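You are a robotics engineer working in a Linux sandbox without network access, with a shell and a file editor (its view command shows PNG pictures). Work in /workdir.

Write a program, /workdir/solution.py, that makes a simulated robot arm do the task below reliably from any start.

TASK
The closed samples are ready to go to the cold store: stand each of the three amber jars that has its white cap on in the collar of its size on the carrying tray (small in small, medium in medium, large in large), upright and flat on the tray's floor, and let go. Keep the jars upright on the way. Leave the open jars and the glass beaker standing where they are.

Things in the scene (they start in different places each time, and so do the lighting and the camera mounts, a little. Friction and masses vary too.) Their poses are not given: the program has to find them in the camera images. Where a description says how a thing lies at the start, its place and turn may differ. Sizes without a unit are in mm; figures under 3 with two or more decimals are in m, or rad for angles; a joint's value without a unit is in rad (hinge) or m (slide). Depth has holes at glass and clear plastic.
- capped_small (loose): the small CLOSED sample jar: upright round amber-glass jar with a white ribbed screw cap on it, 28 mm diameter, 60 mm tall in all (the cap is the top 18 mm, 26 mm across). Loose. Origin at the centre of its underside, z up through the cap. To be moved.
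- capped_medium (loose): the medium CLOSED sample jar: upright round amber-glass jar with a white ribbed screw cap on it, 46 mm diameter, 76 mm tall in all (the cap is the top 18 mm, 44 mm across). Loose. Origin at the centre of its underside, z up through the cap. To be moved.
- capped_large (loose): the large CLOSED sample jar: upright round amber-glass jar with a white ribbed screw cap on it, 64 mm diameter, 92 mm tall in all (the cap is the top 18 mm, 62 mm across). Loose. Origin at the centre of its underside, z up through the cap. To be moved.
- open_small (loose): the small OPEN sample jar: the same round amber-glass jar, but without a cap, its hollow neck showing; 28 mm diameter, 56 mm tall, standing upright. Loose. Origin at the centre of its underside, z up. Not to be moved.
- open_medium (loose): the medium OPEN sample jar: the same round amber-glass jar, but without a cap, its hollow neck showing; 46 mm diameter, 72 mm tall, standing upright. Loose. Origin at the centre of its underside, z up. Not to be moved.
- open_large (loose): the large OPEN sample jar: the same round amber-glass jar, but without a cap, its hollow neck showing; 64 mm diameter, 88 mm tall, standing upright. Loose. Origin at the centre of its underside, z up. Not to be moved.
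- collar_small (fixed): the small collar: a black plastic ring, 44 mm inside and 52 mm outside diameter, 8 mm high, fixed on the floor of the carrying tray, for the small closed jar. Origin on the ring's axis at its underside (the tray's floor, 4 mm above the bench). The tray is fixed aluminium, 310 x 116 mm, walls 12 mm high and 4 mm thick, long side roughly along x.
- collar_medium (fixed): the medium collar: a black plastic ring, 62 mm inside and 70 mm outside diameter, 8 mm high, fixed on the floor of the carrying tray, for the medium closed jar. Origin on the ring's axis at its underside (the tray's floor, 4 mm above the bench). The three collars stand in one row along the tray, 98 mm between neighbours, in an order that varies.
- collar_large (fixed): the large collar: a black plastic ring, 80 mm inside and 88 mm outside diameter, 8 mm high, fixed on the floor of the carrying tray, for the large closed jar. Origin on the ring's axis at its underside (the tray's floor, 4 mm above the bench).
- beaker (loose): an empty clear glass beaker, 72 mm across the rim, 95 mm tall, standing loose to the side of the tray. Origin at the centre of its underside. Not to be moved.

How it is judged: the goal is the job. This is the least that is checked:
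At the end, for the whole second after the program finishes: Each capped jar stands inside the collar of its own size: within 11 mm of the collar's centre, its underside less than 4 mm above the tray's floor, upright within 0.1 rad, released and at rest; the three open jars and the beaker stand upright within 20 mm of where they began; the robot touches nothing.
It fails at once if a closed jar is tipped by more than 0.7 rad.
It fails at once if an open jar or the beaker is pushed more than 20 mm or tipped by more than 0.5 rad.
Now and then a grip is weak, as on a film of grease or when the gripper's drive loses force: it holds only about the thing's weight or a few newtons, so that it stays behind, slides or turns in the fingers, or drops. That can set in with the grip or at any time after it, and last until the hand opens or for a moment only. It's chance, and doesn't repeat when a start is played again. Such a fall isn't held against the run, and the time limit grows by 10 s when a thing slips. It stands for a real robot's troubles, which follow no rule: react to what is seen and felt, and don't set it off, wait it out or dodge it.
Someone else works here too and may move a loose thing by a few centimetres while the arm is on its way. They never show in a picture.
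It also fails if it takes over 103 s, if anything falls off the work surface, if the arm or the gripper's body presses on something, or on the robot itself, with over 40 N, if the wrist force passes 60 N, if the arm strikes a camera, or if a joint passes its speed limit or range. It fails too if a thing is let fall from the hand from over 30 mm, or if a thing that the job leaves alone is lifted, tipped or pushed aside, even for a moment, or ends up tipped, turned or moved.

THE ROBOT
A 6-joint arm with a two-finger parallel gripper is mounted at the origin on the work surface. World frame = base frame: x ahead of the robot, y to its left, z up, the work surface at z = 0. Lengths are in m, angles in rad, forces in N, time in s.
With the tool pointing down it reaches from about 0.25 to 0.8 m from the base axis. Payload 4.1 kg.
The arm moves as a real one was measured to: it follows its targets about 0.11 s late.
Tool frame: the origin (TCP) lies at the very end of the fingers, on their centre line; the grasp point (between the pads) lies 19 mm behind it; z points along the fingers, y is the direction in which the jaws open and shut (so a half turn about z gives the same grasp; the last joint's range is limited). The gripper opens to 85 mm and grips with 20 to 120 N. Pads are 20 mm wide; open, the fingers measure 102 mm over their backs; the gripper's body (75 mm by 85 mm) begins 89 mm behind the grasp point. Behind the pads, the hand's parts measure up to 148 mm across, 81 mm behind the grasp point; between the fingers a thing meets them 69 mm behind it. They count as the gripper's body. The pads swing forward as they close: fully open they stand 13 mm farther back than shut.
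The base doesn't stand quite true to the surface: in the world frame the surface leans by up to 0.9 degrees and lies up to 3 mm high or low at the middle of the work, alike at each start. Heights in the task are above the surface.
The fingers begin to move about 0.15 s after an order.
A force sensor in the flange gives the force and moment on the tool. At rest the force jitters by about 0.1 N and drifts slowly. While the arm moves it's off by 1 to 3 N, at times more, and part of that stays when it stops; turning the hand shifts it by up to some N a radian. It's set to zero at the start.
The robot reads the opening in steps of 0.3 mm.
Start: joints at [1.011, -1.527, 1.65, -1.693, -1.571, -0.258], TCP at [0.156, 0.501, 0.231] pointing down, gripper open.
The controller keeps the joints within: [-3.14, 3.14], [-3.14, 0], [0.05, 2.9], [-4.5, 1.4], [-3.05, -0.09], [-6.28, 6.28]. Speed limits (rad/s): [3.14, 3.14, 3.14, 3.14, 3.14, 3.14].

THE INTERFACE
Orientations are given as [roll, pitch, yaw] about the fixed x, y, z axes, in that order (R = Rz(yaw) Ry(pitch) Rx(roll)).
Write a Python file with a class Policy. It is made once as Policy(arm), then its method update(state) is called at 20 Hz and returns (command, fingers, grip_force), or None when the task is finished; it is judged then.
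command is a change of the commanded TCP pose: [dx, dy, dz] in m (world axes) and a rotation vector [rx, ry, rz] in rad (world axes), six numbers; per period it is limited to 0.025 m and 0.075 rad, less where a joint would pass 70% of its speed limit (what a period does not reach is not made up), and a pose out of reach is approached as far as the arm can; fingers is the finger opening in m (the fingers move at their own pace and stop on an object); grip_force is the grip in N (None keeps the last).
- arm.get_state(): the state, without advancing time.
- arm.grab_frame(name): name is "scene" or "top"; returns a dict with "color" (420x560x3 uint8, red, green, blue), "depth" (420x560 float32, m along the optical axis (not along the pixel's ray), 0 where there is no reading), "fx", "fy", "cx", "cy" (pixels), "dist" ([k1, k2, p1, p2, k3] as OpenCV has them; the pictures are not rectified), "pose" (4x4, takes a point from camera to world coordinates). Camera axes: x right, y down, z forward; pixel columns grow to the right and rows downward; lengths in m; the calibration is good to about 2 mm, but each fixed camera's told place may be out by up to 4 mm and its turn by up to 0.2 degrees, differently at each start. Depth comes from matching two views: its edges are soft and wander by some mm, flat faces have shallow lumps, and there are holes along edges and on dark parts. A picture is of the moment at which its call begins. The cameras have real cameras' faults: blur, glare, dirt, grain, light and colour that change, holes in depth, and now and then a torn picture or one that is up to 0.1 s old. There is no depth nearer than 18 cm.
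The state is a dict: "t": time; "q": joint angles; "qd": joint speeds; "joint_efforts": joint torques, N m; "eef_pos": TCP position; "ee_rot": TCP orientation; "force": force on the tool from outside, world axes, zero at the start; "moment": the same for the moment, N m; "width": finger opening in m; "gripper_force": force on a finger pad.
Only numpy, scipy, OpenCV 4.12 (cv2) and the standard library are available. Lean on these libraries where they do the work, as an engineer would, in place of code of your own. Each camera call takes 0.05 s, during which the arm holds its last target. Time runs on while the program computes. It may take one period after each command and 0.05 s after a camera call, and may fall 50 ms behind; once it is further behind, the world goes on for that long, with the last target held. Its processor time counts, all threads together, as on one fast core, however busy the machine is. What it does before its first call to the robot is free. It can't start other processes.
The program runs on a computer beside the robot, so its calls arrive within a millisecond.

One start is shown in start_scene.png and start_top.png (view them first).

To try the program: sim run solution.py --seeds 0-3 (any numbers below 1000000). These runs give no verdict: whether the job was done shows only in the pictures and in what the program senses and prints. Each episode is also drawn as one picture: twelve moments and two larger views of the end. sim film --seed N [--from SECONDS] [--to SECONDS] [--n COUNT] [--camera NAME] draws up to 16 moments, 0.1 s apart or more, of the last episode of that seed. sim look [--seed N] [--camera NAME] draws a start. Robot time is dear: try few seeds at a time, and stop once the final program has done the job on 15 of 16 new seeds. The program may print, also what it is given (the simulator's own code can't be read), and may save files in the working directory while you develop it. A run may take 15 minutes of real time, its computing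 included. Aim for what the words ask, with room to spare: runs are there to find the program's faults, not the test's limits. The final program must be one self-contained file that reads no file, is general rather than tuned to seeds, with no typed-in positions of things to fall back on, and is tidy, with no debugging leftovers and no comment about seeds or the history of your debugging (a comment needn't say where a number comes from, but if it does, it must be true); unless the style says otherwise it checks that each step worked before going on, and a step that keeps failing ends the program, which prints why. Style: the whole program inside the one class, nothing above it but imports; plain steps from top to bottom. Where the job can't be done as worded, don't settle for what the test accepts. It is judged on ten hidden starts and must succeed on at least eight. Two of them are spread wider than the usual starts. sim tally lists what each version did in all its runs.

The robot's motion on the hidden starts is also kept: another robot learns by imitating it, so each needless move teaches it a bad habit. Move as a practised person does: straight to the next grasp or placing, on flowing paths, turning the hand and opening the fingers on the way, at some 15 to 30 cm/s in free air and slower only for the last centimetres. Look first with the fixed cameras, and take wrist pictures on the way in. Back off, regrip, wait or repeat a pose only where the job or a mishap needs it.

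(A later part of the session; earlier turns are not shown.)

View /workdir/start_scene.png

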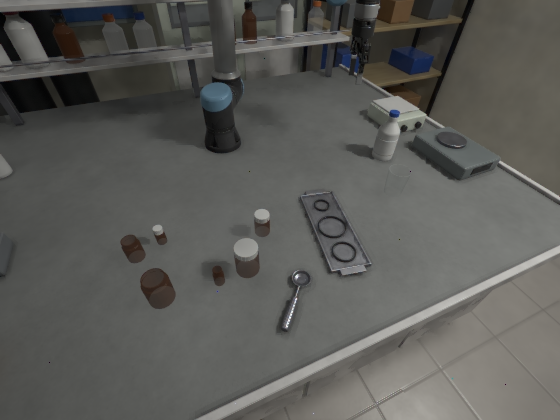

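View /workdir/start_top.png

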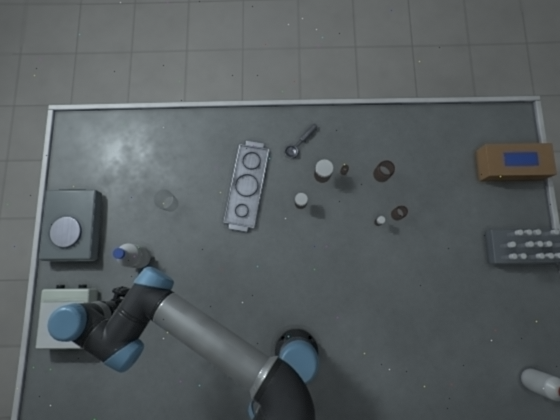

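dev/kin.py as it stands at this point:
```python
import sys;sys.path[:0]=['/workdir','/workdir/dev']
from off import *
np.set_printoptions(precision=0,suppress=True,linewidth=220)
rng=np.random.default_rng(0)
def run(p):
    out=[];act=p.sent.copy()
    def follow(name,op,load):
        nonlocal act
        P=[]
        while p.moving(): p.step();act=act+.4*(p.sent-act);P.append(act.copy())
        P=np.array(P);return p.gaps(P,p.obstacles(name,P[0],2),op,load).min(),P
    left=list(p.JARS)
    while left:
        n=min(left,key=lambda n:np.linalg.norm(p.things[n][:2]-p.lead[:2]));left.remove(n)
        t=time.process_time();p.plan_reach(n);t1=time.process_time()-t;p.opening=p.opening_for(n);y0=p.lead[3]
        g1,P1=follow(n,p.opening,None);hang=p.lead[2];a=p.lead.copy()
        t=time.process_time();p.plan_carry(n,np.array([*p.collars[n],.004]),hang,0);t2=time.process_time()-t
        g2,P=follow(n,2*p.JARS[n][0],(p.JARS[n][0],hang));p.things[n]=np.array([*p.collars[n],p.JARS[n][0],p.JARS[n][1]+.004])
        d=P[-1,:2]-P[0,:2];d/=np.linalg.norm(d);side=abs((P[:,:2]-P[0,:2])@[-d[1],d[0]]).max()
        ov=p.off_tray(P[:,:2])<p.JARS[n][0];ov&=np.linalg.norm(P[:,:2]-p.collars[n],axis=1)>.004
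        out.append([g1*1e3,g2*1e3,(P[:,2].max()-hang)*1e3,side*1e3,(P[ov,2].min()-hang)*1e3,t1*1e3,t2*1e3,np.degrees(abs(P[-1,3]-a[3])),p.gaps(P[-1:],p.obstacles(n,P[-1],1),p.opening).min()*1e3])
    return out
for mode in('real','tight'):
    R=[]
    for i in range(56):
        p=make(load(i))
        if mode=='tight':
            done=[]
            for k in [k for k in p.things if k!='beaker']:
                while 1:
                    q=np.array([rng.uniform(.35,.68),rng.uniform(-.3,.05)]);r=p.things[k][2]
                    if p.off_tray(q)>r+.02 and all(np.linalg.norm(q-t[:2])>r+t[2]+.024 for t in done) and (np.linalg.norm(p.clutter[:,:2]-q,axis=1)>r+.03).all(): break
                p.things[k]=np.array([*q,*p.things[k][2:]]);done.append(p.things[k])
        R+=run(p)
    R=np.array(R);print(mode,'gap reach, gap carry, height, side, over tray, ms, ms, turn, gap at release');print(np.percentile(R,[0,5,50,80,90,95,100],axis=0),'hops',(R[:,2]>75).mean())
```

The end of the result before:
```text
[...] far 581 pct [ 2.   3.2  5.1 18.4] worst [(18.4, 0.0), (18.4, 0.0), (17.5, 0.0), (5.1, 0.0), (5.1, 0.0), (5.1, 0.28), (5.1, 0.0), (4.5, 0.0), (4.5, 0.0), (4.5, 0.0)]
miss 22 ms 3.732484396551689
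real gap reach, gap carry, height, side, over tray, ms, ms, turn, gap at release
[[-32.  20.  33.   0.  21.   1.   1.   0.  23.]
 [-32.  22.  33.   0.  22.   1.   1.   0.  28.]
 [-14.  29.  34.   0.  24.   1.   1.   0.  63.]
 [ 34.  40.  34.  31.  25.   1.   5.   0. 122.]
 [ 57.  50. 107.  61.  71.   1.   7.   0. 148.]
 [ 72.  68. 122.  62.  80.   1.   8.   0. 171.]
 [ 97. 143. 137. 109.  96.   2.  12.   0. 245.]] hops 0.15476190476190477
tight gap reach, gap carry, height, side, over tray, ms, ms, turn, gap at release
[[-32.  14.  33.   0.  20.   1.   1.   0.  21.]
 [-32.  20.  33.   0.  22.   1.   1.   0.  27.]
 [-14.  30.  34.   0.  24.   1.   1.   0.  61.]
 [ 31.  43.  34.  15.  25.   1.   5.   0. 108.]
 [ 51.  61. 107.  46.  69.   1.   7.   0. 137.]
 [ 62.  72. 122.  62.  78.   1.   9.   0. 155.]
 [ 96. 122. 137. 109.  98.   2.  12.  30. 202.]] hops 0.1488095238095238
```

```bash
cd /workdir; python3 - <<'E'
s=open('dev/kin.py').read()
s=s.replace("P=np.array(P);return p.gaps(P,p.obstacles(name,P[0],2),op,load).min(),P","P=np.array(P);O=p.obstacles(name,P[0],2);G=p.gaps(P,O,op,load)\n        G[np.linalg.norm(P[:,None,:2]-O[:,:2],axis=2)<.004]=1\n        if load is None:\n            t=p.things[name];far=np.linalg.norm(P[:,:2]-t[:2],axis=1)>.002;TOP.append((P[far,2].min(initial=1) if 0 else P[far&(np.linalg.norm(P[:,:2]-t[:2],axis=1)<.08),2].min())-t[3])\n        return G.min(),P").replace("def run(p):","TOP=[]\ndef run(p):")+"print('height over target cap while still off-axis',min(TOP)*1e3)\n"
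open('dev/kin.py','w').write(s)
E
OMP_NUM_THREADS=1 python3 dev/kin.py; cat solution.py
```

```text
real gap reach, gap carry, height, side, over tray, ms, ms, turn, gap at release
[[  3.  20.  33.   0.  21.   1.   1.   0.  23.]
 [  4.  22.  33.   0.  22.   1.   1.   0.  28.]
 [ 29.  29.  34.   0.  24.   1.   1.   0.  63.]
 [ 41.  40.  34.  31.  25.   1.   5.   0. 122.]
 [ 57.  50. 107.  61.  71.   1.   7.   0. 148.]
 [ 72.  68. 122.  62.  80.   1.   8.   0. 171.]
 [ 97. 143. 137. 109.  96.   1.  11.   0. 245.]] hops 0.15476190476190477
tight gap reach, gap carry, height, side, over tray, ms, ms, turn, gap at release
[[  1.  14.  33.   0.  20.   0.   1.   0.  21.]
 [  4.  20.  33.   0.  22.   1.   1.   0.  27.]
 [ 23.  30.  34.   0.  24.   1.   1.   0.  61.]
 [ 41.  43.  34.  15.  25.   1.   4.   0. 108.]
 [ 55.  61. 107.  46.  69.   1.   6.   0. 137.]
 [ 62.  72. 122.  62.  78.   1.   7.   0. 155.]
 [ 96. 122. 137. 109.  98.   1.  10.  30. 202.]] hops 0.1488095238095238
height over target cap while still off-axis 7.65194261244731
import itertools
from collections import deque

import cv2
import numpy as np
from scipy.interpolate import BPoly
from scipy.spatial.transform import Rotation


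class Policy:
    """Stands the three capped jars in their collars.

    All work is done in the bench frame: the world frame levelled so that the bench is z = 0.
    A hand pose is (x, y, z, yaw) with the fingers pointing down.
    A thing is an upright cylinder (x, y, radius, height of its top).
    """

    # Radius and height of things, and the middle radius of each collar's ring.
    JARS = {"small": (0.014, 0.060), "medium": (0.023, 0.076), "large": (0.032, 0.092)}
    GLASS = {"beaker": (0.036, 0.095), "open large": (0.032, 0.088),
             "open medium": (0.023, 0.072), "open small": (0.014, 0.056)}
    RINGS = {"small": 0.024, "medium": 0.033, "large": 0.042}
    RING_PITCH = 0.098
    CAP_HEIGHT = 0.018
    TRAY_FLOOR = 0.004
    TRAY_HALF = (0.175, 0.058)

    GRIP_DEPTH = {"small": 0.038, "medium": 0.043, "large": 0.047}  # TCP below the cap's top
    GRIP_FORCE = 30.0
    MARGIN = 0.025      # room kept around the hand and the jar on the way
    MAX_SAG = 0.032     # how far a jar can slide down and still be held
    HIGH = 0.23         # above everything on the bench
    SPEED = 0.28
    CARRY_SPEED = 0.23
    TURN_SPEED = 0.9
    SUBSTEP = 0.025     # routes are sampled twice per control period
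    TRIES = 4
    UP = np.array([0.0, 0.0, 1.0, 0.0])

    def __init__(self, arm):
        self.arm = arm
        self.state = None
        self.steps = self.job()
        self.cameras = {}
        self.things = {}
        self.seated = set()
        self.lost = set()
        self.collars = {}
        self.clutter = np.zeros((0, 4))
        self.route = deque()
        self.blend = np.hanning(13)[1:-1] / np.hanning(13).sum()
        self.bezier = BPoly(np.eye(6)[:, None], [0, 1])(np.linspace(0, 1, 60))
        self.opening = 0.085

    def update(self, state):
        self.state = state
        try:
            return next(self.steps, None)
        except RuntimeError as reason:
            print(f"Stopped at {state['t']:.1f} s: {reason}")
            return None

    # ------------------------------------------------------------------ the job

    def job(self):
        for _ in range(self.TRIES):
            unseen = self.survey()
            if not unseen:
                break
        else:
            raise RuntimeError(f"the cameras do not show {unseen}")
        self.take_over()

        tries = dict.fromkeys(self.JARS, 0)
        while waiting := self.waiting():
            name = min(waiting, key=lambda n: np.linalg.norm(self.things[n][:2] - self.lead[:2]))
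            tries[name] += 1
            if tries[name] > self.TRIES:
                raise RuntimeError(f"the {name} jar is not in its collar after {self.TRIES} tries")
            if (yield from self.reach(name)):
                if (yield from self.grip(name)):
                    yield from self.carry(name)
                yield from self.release(name)
            if not self.waiting():
                yield from self.withdraw()
            while self.lost:
                yield from self.search(self.lost.pop())
        print("All three jars stand in their collars.")

    def survey(self):
        """Find the bench, the collars, the jars and whatever is in the way; returns what is not seen."""
        frames = {camera: self.still_frame(camera) for camera in ("top", "scene")}
        planes = [self.set_up_camera(camera, frame) for camera, frame in frames.items()]
        self.bench = self.plane_frame(np.mean(planes, axis=0))
        views = [self.view(camera, frame) for camera, frame in frames.items()]
        self.collars = self.find_collars(views)
        if not self.collars:
            return "the three collars"

        # Each camera's told place is a little off: move both to their mean, going by the collars.
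        offsets = [np.median([self.collar_offset([view], name) for name in self.RINGS], axis=0) for view in views]
        for camera, offset in zip(frames, offsets):
            self.cameras[camera]["pose"][:2, 3] += np.mean(offsets, axis=0) - offset
        views = [self.view(camera, frame) for camera, frame in frames.items()]
        for name in self.RINGS:
            self.collars[name] += self.collar_offset(views, name)

        for name in self.JARS:
            self.things[name], _ = self.find_jar(views, name, self.whole_bench())
            if self.things[name] is None:
                return f"the {name} capped jar"
        self.find_glass(views)
        self.find_clutter(views)
        return None

    def reach(self, name):
        """Bring the open fingers around the jar, following it if it is moved meanwhile."""
        opening = self.opening_for(name)
        looks = deque([0.20, 0.115, 0.05])  # distances from the cap at which to look again
        forces = deque(maxlen=8)
        clear_height = self.plan_reach(name)
        while self.moving() and not self.lost:
            hand, (x, y, _, top) = self.hand(), self.things[name]
            if hand[2] > clear_height:
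                self.opening = opening
            distance = np.linalg.norm(hand[:3] - [x, y, top])
            if looks and distance < looks[0] and hand[2] > top + 0.02:
                while looks and distance < looks[0]:
                    looks.popleft()
                # Longer steps on both sides of the picture make up for the arm's hold during it.
                yield self.step(3)
                moved = self.refresh(self.look("scene"))
                if any(np.linalg.norm(self.things[n][:2] - [x, y]) < 0.15 for n in moved):
                    if self.lead[2] < top + 0.02:
                        self.halt(self.at_height(self.sent, max(self.hand()[2] - 0.01, top + 0.02)))
                    clear_height = self.plan_reach(name)
                    looks = deque(looks or [0.05])
                yield self.step(3)
            else:
                yield self.step()
            if self.push(forces) > 8:
                print(f"The fingers met something on the way to the {name} jar.")
                self.halt(self.hand() + 0.005 * self.UP)
                self.lost.add(name)
        return not self.lost

    def grip(self, name):
        """Close on the jar; true if picture, opening and pad force agree that it is held."""
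        diameter = 2 * self.JARS[name][0]
        self.opening = diameter - 0.014
        yield self.step()
        if name in self.refresh(self.look("scene")) or name in self.lost:
            return False
        widths = deque([self.state["width"]] * 2, maxlen=2)
        for _ in range(20):
            yield self.step()
            widths.append(self.state["width"])
            if widths[1] < diameter + 0.003 and widths[0] - widths[1] < 0.0007:
                break
        held = abs(widths[1] - diameter + 0.002) < 0.004 and self.state["gripper_force"] > self.GRIP_FORCE / 2
        if not held:
            print(f"The grip on the {name} jar is not sound.")
        return held

    def carry(self, name):
        """Take the jar to its collar and stand it there; if it slips, stand it where it is safe."""
        radius, height = self.JARS[name]
        hang = self.hand()[2] - (self.things[name][3] - height)
        self.seated.discard(name)
        spot, sag = np.array([*self.collars[name], self.TRAY_FLOOR]), 0.0
        for _ in range(self.TRIES):
            self.plan_carry(name, spot, hang, sag)
            event = yield from self.haul(name, watch_grip=sag == 0)
            hand = self.hand()
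            self.things[name] = np.array([*self.sent[:2], radius, spot[2] + height])
            if event == "dropped":
                print(f"The {name} jar fell from the fingers.")
                self.lost.add(name)
                return
            if event == "slipped" or np.linalg.norm(hand[:2] - spot[:2]) > 0.005:
                print(f"The {name} jar slid in the fingers.")
                spot, sag = self.landing(name), self.MAX_SAG
                continue
            if hand[2] > spot[2] + hang + 0.003:
                # It touched too soon: it has slid in the fingers, or it stands on the collar's rim.
                yield from self.wait(3)
                too_high = spot[2] + height + 0.004
                x, y, top, hidden = self.measure_cap(self.look("scene"), hand[:2], radius, too_high)
                if top > too_high and hidden < 0.5:
                    print(f"The {name} jar is not yet down.")
                    if self.in_collar(name):
                        spot[:2] += np.clip(self.collars[name] - [x, y], -0.008, 0.008)
                    self.set_route([self.lead, self.lead + 0.006 * self.UP], end_speed=0.05)
                    yield from self.finish_route()
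                    sag = max(sag, 0.008)
                    continue
            if self.in_collar(name):
                self.seated.add(name)
            return
        raise RuntimeError(f"the {name} jar cannot be set down")

    def haul(self, name, watch_grip):
        """Follow the route with the jar until it arrives, touches, slips or drops."""
        width, squeeze = self.state["width"], self.state["gripper_force"]
        forces = deque(maxlen=8)
        while self.moving():
            yield self.step()
            hand = self.hand()
            if self.state["width"] < 2 * self.JARS[name][0] - 0.009:
                self.halt()
                return "dropped"
            if watch_grip and (abs(self.state["width"] - width) > 0.0013 or self.state["gripper_force"] < squeeze / 2):
                self.halt(self.at_height(self.sent, hand[2]))
                return "slipped"
            if self.push(forces) > 4.5 and self.sent[2] < hand[2] + 0.002:
                self.halt(hand - 0.0002 * self.UP)
                return "touched"
        return "arrived"

    def release(self, name):
        """Open the fingers and see where the jar stands."""
        self.opening = self.opening_for(name)
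        for _ in range(20):
            yield self.step()
            if self.state["width"] > self.opening - 0.008:
                break
        self.refresh(self.look("scene"))

    def withdraw(self):
        """Rise well clear of the jars and check them once more."""
        self.set_route([self.lead, self.clear_of_jars(self.lead) + 0.03 * self.UP], end_speed=0.1)
        yield from self.finish_route()
        self.refresh(self.look("scene"))

    def search(self, name):
        """Get the hand out of the picture and look for a jar that is not where it should be."""
        self.opening = max(self.opening, self.opening_for(name))
        raised = self.at_height(self.lead, self.HIGH)
        aside = raised.copy()
        aside[:2] = Rotation.from_euler("z", 0.5).apply(raised[:3])[:2]
        for pose in (raised, aside):
            self.set_route([self.lead, pose], end_speed=0.1)
            yield from self.finish_route()
            views = [self.look("scene"), self.look("top")]
            jar, _ = self.find_jar(views, name, self.whole_bench())
            if jar is not None:
                self.things[name] = jar
                return
        raise RuntimeError(f"the {name} jar is nowhere seen standing")

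    def waiting(self):
        return [name for name in self.JARS if name not in self.seated or not self.in_collar(name)]

    def in_collar(self, name):
        return np.linalg.norm(self.things[name][:2] - self.collars[name]) < 0.010

    def opening_for(self, name):
        return min(2 * self.JARS[name][0] + 0.026, 0.085)

    # ------------------------------------------------------------------ planning

    def plan_reach(self, name):
        """Set the route to the grasp; returns the height from which the opening may change."""
        x, y, _, top = self.things[name]
        opening = self.opening_for(name)
        grasp = np.array([x, y, top - self.GRIP_DEPTH[name], self.lead[3]])
        _, across = self.in_hand_axes((grasp - self.lead)[:2])
        if self.flanked(self.things[name]) and self.lead[2] < top and abs(across) < 0.008:
            self.set_route([self.lead, grasp], end_speed=0.05)
            return 0.0
        grasp[3] = self.best_yaw(name, opening, [grasp[:3], [*self.collars[name], grasp[2]]])
        start = self.clear_of_jars(self.lead)
        path = self.arch(start, self.at_height(grasp, top + 0.02), max(opening, self.opening))
        self.set_route([self.lead, *path, grasp], end_speed=0.06, braking=1.8)
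        return start[2] - 0.01

    def plan_carry(self, name, spot, hang, sag):
        """Set the route that stands the jar on the spot, if it hangs up to `sag` lower than `hang`."""
        seat = np.array([*spot[:2], spot[2] + hang, self.lead[3]])
        path = []
        if np.linalg.norm(spot[:2] - self.lead[:2]) > 0.002:
            seat[3] = self.best_yaw(name, self.opening_for(name), [seat[:3]], self.lead[3])
            lifted = self.at_height(self.lead, max(self.lead[2], hang + sag + 0.015))
            above = seat + (sag + 0.014) * self.UP
            path = self.arch(lifted, above, 2 * self.JARS[name][0], (name, hang + sag))
        if sag:
            self.set_route([self.lead, *path, seat - 0.002 * self.UP], 0.03, creep=sag + 0.005, speed=0.15)
        else:
            self.set_route([self.lead, *path, seat - 0.004 * self.UP], 0.012, creep=0.005, speed=self.CARRY_SPEED)

    def landing(self, name):
        """The nearest place where the jar can be stood: its collar, or free bench beside the tray."""
        radius = self.JARS[name][0]
        cells = np.dstack(np.meshgrid(*self.around(self.lead, 0.15, 0.006), indexing="ij")).reshape(-1, 2)
        poses = np.column_stack([cells, np.tile([0.02, self.lead[3]], (len(cells), 1))])
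        room = self.gaps(poses, self.obstacles(name, self.lead, 0.3), self.opening_for(name), (radius, 0.02))
        cells = cells[(room.min(axis=1, initial=1) > 0.005) & (self.off_tray(cells) > radius + 0.006)]
        spots = [np.array([*self.collars[name], self.TRAY_FLOOR])] + [np.array([*cell, 0]) for cell in cells]
< truncated lines 316-474 >
...------------ cameras

    def still_frame(self, camera):
        """The median of three pictures, which is rid of grain and of a torn one."""
        frames = [self.arm.grab_frame(camera) for _ in range(3)]
        frame = dict(frames[0])
        for key in ("color", "depth"):
            a, b, c = (f[key] for f in frames)
            frame[key] = np.maximum(np.minimum(a, b), np.minimum(np.maximum(a, b), c))
        return frame

    def set_up_camera(self, camera, frame):
        """Level the camera's pose on the bench it sees; returns that plane (slopes, height)."""
        matrix = np.array([[frame["fx"], 0, frame["cx"]], [0, frame["fy"], frame["cy"]], [0, 0, 1]])
        rows, columns = frame["depth"].shape
        maps = cv2.initUndistortRectifyMap(matrix, np.asarray(frame["dist"]), None, matrix,
                                           (columns, rows), cv2.CV_32FC1)
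        v, u = np.mgrid[:rows, :columns]
        rays = np.dstack([u, v, np.ones_like(u)]) @ np.linalg.inv(matrix).T
        depth = cv2.remap(frame["depth"], *maps, cv2.INTER_NEAREST)
        pose = np.asarray(frame["pose"])
        points = (rays * depth[..., None])[::2, ::2].reshape(-1, 3) @ pose[:3, :3].T + pose[:3, 3]
        points = points[self.in_reach(points[:, 0], points[:, 1]) & (np.abs(points[:, 2]) < 0.03)]
        terms = np.column_stack([points[:, :2], np.ones(len(points))])
        flat = np.ones(len(points), bool)
        for tolerance in (0.012, 0.007, 0.005, 0.005):
            plane = np.linalg.lstsq(terms[flat], points[flat, 2], rcond=None)[0]
            flat = np.abs(terms @ plane - points[:, 2]) < tolerance
        pose = np.linalg.inv(self.plane_frame(plane)) @ pose
        self.cameras[camera] = {"matrix": matrix, "maps": maps, "pose": pose,
                                "rays": (rays @ pose[:3, :3].T).astype(np.float32)}
        return plane

    @staticmethod
    def plane_frame(plane):
        frame = np.eye(4)
        frame[:3, :3] = Rotation.from_rotvec([plane[1], -plane[0], 0]).as_matrix()
        frame[2, 3] = plane[2]
        return frame

    def look(self, camera):
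        return self.view(camera, self.arm.grab_frame(camera))

    def view(self, camera, frame):
        """An undistorted picture: its grey levels and each pixel's height (NaN at holes)."""
        lens = self.cameras[camera]
        depth = cv2.remap(frame["depth"], *lens["maps"], cv2.INTER_NEAREST)
        grey = cv2.remap(cv2.cvtColor(frame["color"], cv2.COLOR_RGB2GRAY), *lens["maps"], cv2.INTER_LINEAR)
        depth[depth == 0] = np.nan
        return {"grey": grey, "depth": depth, "rays": lens["rays"], "eye": lens["pose"][:3, 3].copy(),
                "height": depth * lens["rays"][..., 2] + np.float32(lens["pose"][2, 3]),
                "project": lens["matrix"] @ np.linalg.inv(lens["pose"])[:3]}

    @staticmethod
    def in_reach(x, y):
        distance = np.hypot(x, y)
        return (distance > 0.2) & (distance < 0.9) & (x > 0.15)

    @staticmethod
    def whole_bench():
        return np.arange(0.1, 0.9, 0.004), np.arange(-0.8, 0.8, 0.004)

    @staticmethod
    def around(centre, reach, cell=0.002):
        offsets = np.arange(-round(reach / cell), round(reach / cell) + 1) * cell
        return centre[0] + offsets, centre[1] + offsets

    @staticmethod
    def section(view, image, grid, z, smooth=False, outside=0):
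        """The image laid onto a level grid (xs, ys) at height z; rows run along x."""
        xs, ys = grid
        cell = xs[1] - xs[0]
        warp = view["project"] @ np.array([[0, cell, xs[0]], [cell, 0, ys[0]], [0, 0, z], [0, 0, 1]])
        flags = cv2.WARP_INVERSE_MAP | (cv2.INTER_LINEAR if smooth else cv2.INTER_NEAREST)
        return cv2.warpPerspective(image, warp, (len(ys), len(xs)), flags=flags, borderValue=outside)

    def heights(self, view, grid, z):
        """The height of what is seen along the line of sight through each cell of the grid at z."""
        return self.section(view, view["height"], grid, z, outside=np.nan)

    @staticmethod
    def band_mean(image, grid, inner, outer):
        """Around each cell, the image's mean between two radii."""
        cell = grid[0][1] - grid[0][0]
        n = int(outer / cell) + 1
        distance = np.hypot(*np.mgrid[-n:n + 1, -n:n + 1]) * cell
        band = np.clip((outer - distance) / cell + 0.5, 0, 1)
        if inner > 0:
            band *= np.clip((distance - inner) / cell + 0.5, 0, 1)
        return cv2.filter2D(image.astype(np.float32), -1, band / band.sum())

    @staticmethod
    def peak(score, grid):
        row, column = np.unravel_index(score.argmax(), score.shape)
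        return np.array([grid[0][row], grid[1][column]]), score[row, column]

    # ------------------------------------------------------------------ finding things

    def ring_score(self, view, name, grid):
        """How much darker a ring of the collar's size is than what lies on both sides of it."""
        radius = self.RINGS[name]
        shade = np.log(self.section(view, view["grey"], grid, 0.009, smooth=True) + np.float32(10))
        beside = (self.band_mean(shade, grid, radius - 0.010, radius - 0.006)
                  + self.band_mean(shade, grid, radius + 0.006, radius + 0.010)) / 2
        return beside - self.band_mean(shade, grid, radius - 0.0025, radius + 0.0025)

    def find_collars(self, views):
        """The three best rings that stand in a row, evenly spaced."""
        grid = self.whole_bench()
        free = self.in_reach(*np.meshgrid(*grid, indexing="ij"))
        candidates = []
        for name in self.RINGS:
            score = sum(self.ring_score(view, name, grid) for view in views) * free
            candidates.append([])
            for _ in range(6):
                place, value = self.peak(score, grid)
                candidates[-1].append((place, value))
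                score[np.hypot(grid[0][:, None] - place[0], grid[1] - place[1]) < 0.02] = 0
        best = None
        for trio in itertools.product(*candidates):
            a, b, c = sorted((place for place, _ in trio), key=lambda place: place[0])
            uneven = max(np.linalg.norm((a + c) / 2 - b), abs(np.linalg.norm(c - a) - 2 * self.RING_PITCH))
            value = sum(value for _, value in trio)
            if uneven < 0.014 and (best is None or value > best[0]):
                best = value, trio
        return {name: place for name, (place, _) in zip(self.RINGS, best[1])} if best else {}

    def collar_offset(self, views, name):
        """Where the views show the collar, relative to where it is taken to be."""
        centre = self.collars[name]
        grid = self.around(centre, self.RINGS[name] + 0.028, 0.001)
        near = np.hypot(grid[0][:, None] - centre[0], grid[1] - centre[1]) < 0.016
        score = sum(self.ring_score(view, name, grid) for view in views)
        return self.peak(np.where(near, score, -np.inf), grid)[0] - centre

    def find_jar(self, views, name, grid):
        """Look for a free level disc at the cap's height, over glass: (jar or None, share hidden)."""
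        radius, height = self.JARS[name]
        xs, ys = np.meshgrid(*grid, indexing="ij")
        free = self.in_reach(xs, ys)
        for x, y, _, _ in self.clutter[self.clutter[:, 3] > 0.045]:
            free[np.ix_(np.abs(grid[0] - x) < 0.02, np.abs(grid[1] - y) < 0.02)] = False
        fits, score = [], 0
        for view in views:
            heights = self.heights(view, grid, height + 0.002)
            level = np.abs(heights - height - 0.001) < 0.0085
            raised = (heights > 0.03) & (heights < height + 0.012)
            glass = np.isnan(self.heights(view, grid, 0.012))
            fits.append(free * (self.band_mean(level, grid, 0, radius - 0.002)
                                - self.band_mean(raised, grid, radius + 0.008, radius + 0.02)))
            score = score + fits[-1] * (1 + self.band_mean(glass, grid, 0, radius)) * (fits[-1] > 0)
        place, _ = self.peak(score, grid)
        near = np.hypot(xs - place[0], ys - place[1]) < 0.008
        top = height + (self.TRAY_FLOOR if self.off_tray(place) == 0 else 0)
        sightings = [self.measure_cap(view, place, radius, top) for view, fit in zip(views, fits)
                     if fit[near].max() > 0.55]
        if not sightings:
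            return None, 1.0
        x, y, _, hidden = np.average(sightings, axis=0, weights=[1 / (0.03 + s[3]) ** 2 for s in sightings])
        return np.array([x, y, radius, top]), hidden

    def measure_cap(self, view, place, radius, top):
        """Fit the cap's outline, laid onto its mid height: its centre, its top, the share hidden."""
        middle = top - self.CAP_HEIGHT / 2
        slant = (view["eye"][:2] - place) / (view["eye"][2] - middle) * self.CAP_HEIGHT / 2
        reach = radius + np.linalg.norm(slant)
        offsets = np.dstack(np.meshgrid(*self.around((0, 0), reach, 0.001), indexing="ij"))
        along = np.clip(offsets @ slant / (slant @ slant + 1e-9), -1, 1)
        inside = radius - np.linalg.norm(offsets - along[..., None] * slant, axis=2)
        shape = np.clip(inside / 0.006, 0, 1).astype(np.float32)

        # Holes and things in front of the cap speak neither for nor against it.
        grid = self.around(place, reach + 0.012, 0.001)
        heights = self.heights(view, grid, middle)
        cap = np.abs(heights - middle - 0.002) < 0.018
        evidence = cap.astype(np.float32) - (heights < middle - 0.025)
        score = cv2.matchTemplate(evidence, shape, cv2.TM_CCORR) / shape.sum()
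        row, column = np.round(np.argwhere(score > score.max() - 0.02).mean(axis=0)).astype(int)
        seen = heights[row:row + len(shape), column:column + len(shape)]
        lid = seen[(np.linalg.norm(offsets + slant, axis=2) < 0.7 * radius) & (np.abs(seen - top) < 0.015)]
        hidden = (seen[shape > 0] > top + 0.012).mean() if len(lid) else 1.0
        centre = grid[0][row + len(shape) // 2], grid[1][column + len(shape) // 2]
        return *centre, np.median(lid) if len(lid) else top, hidden

    def refresh(self, view):
        """Follow the loose things in a new picture; returns the names of those that have moved."""
        before = dict(self.things)
        for name, (radius, _) in self.JARS.items():
            known = self.things[name]
            jar, hidden = self.find_jar([view], name, self.around(known, 0.09, 0.003))
            if jar is None:
                heights = self.heights(view, self.around(known, 0.7 * radius), known[3] - 0.005)
                if (heights < known[3] - 0.025).mean() > 0.5:
                    self.lost.add(name)
                continue
            along, across = self.in_hand_axes(jar[:2] - known[:2])
            if self.flanked(known):
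                across *= 0.4  # the fingers blur the cap's outline on their sides
            if name in self.lost or np.hypot(along, across) > 0.008 + radius * hidden:
                self.things[name] = jar
                self.lost.discard(name)
        self.find_glass([view])
        return [name for name, thing in before.items() if np.linalg.norm(self.things[name] - thing) > 0.005]

    def outline(self, view, thing, room):
        """The pixels of a convex outline around the upright cylinder."""
        angles = np.linspace(0, 2 * np.pi, 16, endpoint=False)
        rim = thing[:2] + (thing[2] + room) * np.column_stack([np.cos(angles), np.sin(angles)])
        points = np.array([[x, y, z, 1] for x, y in rim for z in (0, thing[3])]) @ view["project"].T
        return cv2.convexHull(np.round(points[:, :2] / points[:, 2:]).astype(np.int32))

    def find_glass(self, views):
        """Place the beaker and the open jars, largest first, on the holes they leave in the depth."""
        holes = []
        for view in views:
            hole = np.isnan(view["height"]).astype(np.uint8)
            hole = cv2.morphologyEx(hole, cv2.MORPH_CLOSE, np.ones((2, 2), np.uint8), anchor=(0, 0))
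            contours, _ = cv2.findContours(hole, cv2.RETR_CCOMP, cv2.CHAIN_APPROX_SIMPLE)
            for contour in contours:
                if cv2.contourArea(contour) < 300:
                    cv2.drawContours(hole, [contour], -1, 1, cv2.FILLED)
            evidence = np.where(hole, 1, np.where(view["height"] < 0.02, -1, 0)).astype(np.float32)
            for name in self.JARS:
                cv2.fillConvexPoly(evidence, self.outline(view, self.things[name], 0.002), 0)
            holes.append(evidence)
        for name, (radius, height) in self.GLASS.items():
            known = self.things.get(name)
            grid = self.whole_bench() if known is None else self.around(known, 0.1, 0.004)
            filled = np.array([self.section(view, evidence, grid, share * height)
                               for view, evidence in zip(views, holes) for share in (0.0, 0.4, 0.85)])
            cells = np.dstack(np.meshgrid(*grid, indexing="ij"))
            # A known thing has moved only if the bench shows where it stood.
            if known is None or (filled[:, np.linalg.norm(cells - known[:2], axis=2) < radius] < 0).mean() > 0.2:
                score = self.band_mean(filled.mean(axis=0), grid, 0, radius + 0.002)
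                place, value = self.peak(score * self.in_reach(cells[..., 0], cells[..., 1]), grid)
                best = (score > value - 0.03) & (np.linalg.norm(cells - place, axis=2) < radius)
                if value > 0.15:
                    self.things[name] = np.array([*cells[best].mean(axis=0), radius, height])
            if name in self.things:
                for view, evidence in zip(views, holes):
                    cv2.fillConvexPoly(evidence, self.outline(view, self.things[name], 0.002), 0)

    def find_clutter(self, views):
        """Whatever else stands on the bench, as a field of thin posts."""
        cell, posts = 0.02, {}
        for view in views:
            depth = np.nan_to_num(view["depth"])
            even = cv2.morphologyEx(depth, cv2.MORPH_GRADIENT, np.ones((3, 3), np.uint8)) < 0.04
            raised = even & (view["height"] > 0.012) & (view["height"] < self.hand()[2] - 0.01)
            points = view["eye"] + view["rays"][raised] * depth[raised, None]
            keep = self.in_reach(points[:, 0], points[:, 1]) & (self.off_tray(points[:, :2]) > 0.01)
            for x, y, radius, _ in self.things.values():
                keep &= np.hypot(points[:, 0] - x, points[:, 1] - y) > radius + 0.015
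            points = points[keep]
            cells, index, counts = np.unique(np.round(points[:, :2] / cell), axis=0,
                                             return_inverse=True, return_counts=True)
            tops = np.zeros(len(cells))
            np.maximum.at(tops, index.ravel(), points[:, 2])
            for key, top in zip(map(tuple, cells[counts > 3]), tops[counts > 3]):
                posts[key] = max(posts.get(key, 0), top)
        self.clutter = np.array([[x * cell, y * cell, 0.7 * cell, top] for (x, y), top in posts.items()]).reshape(-1, 4)
```

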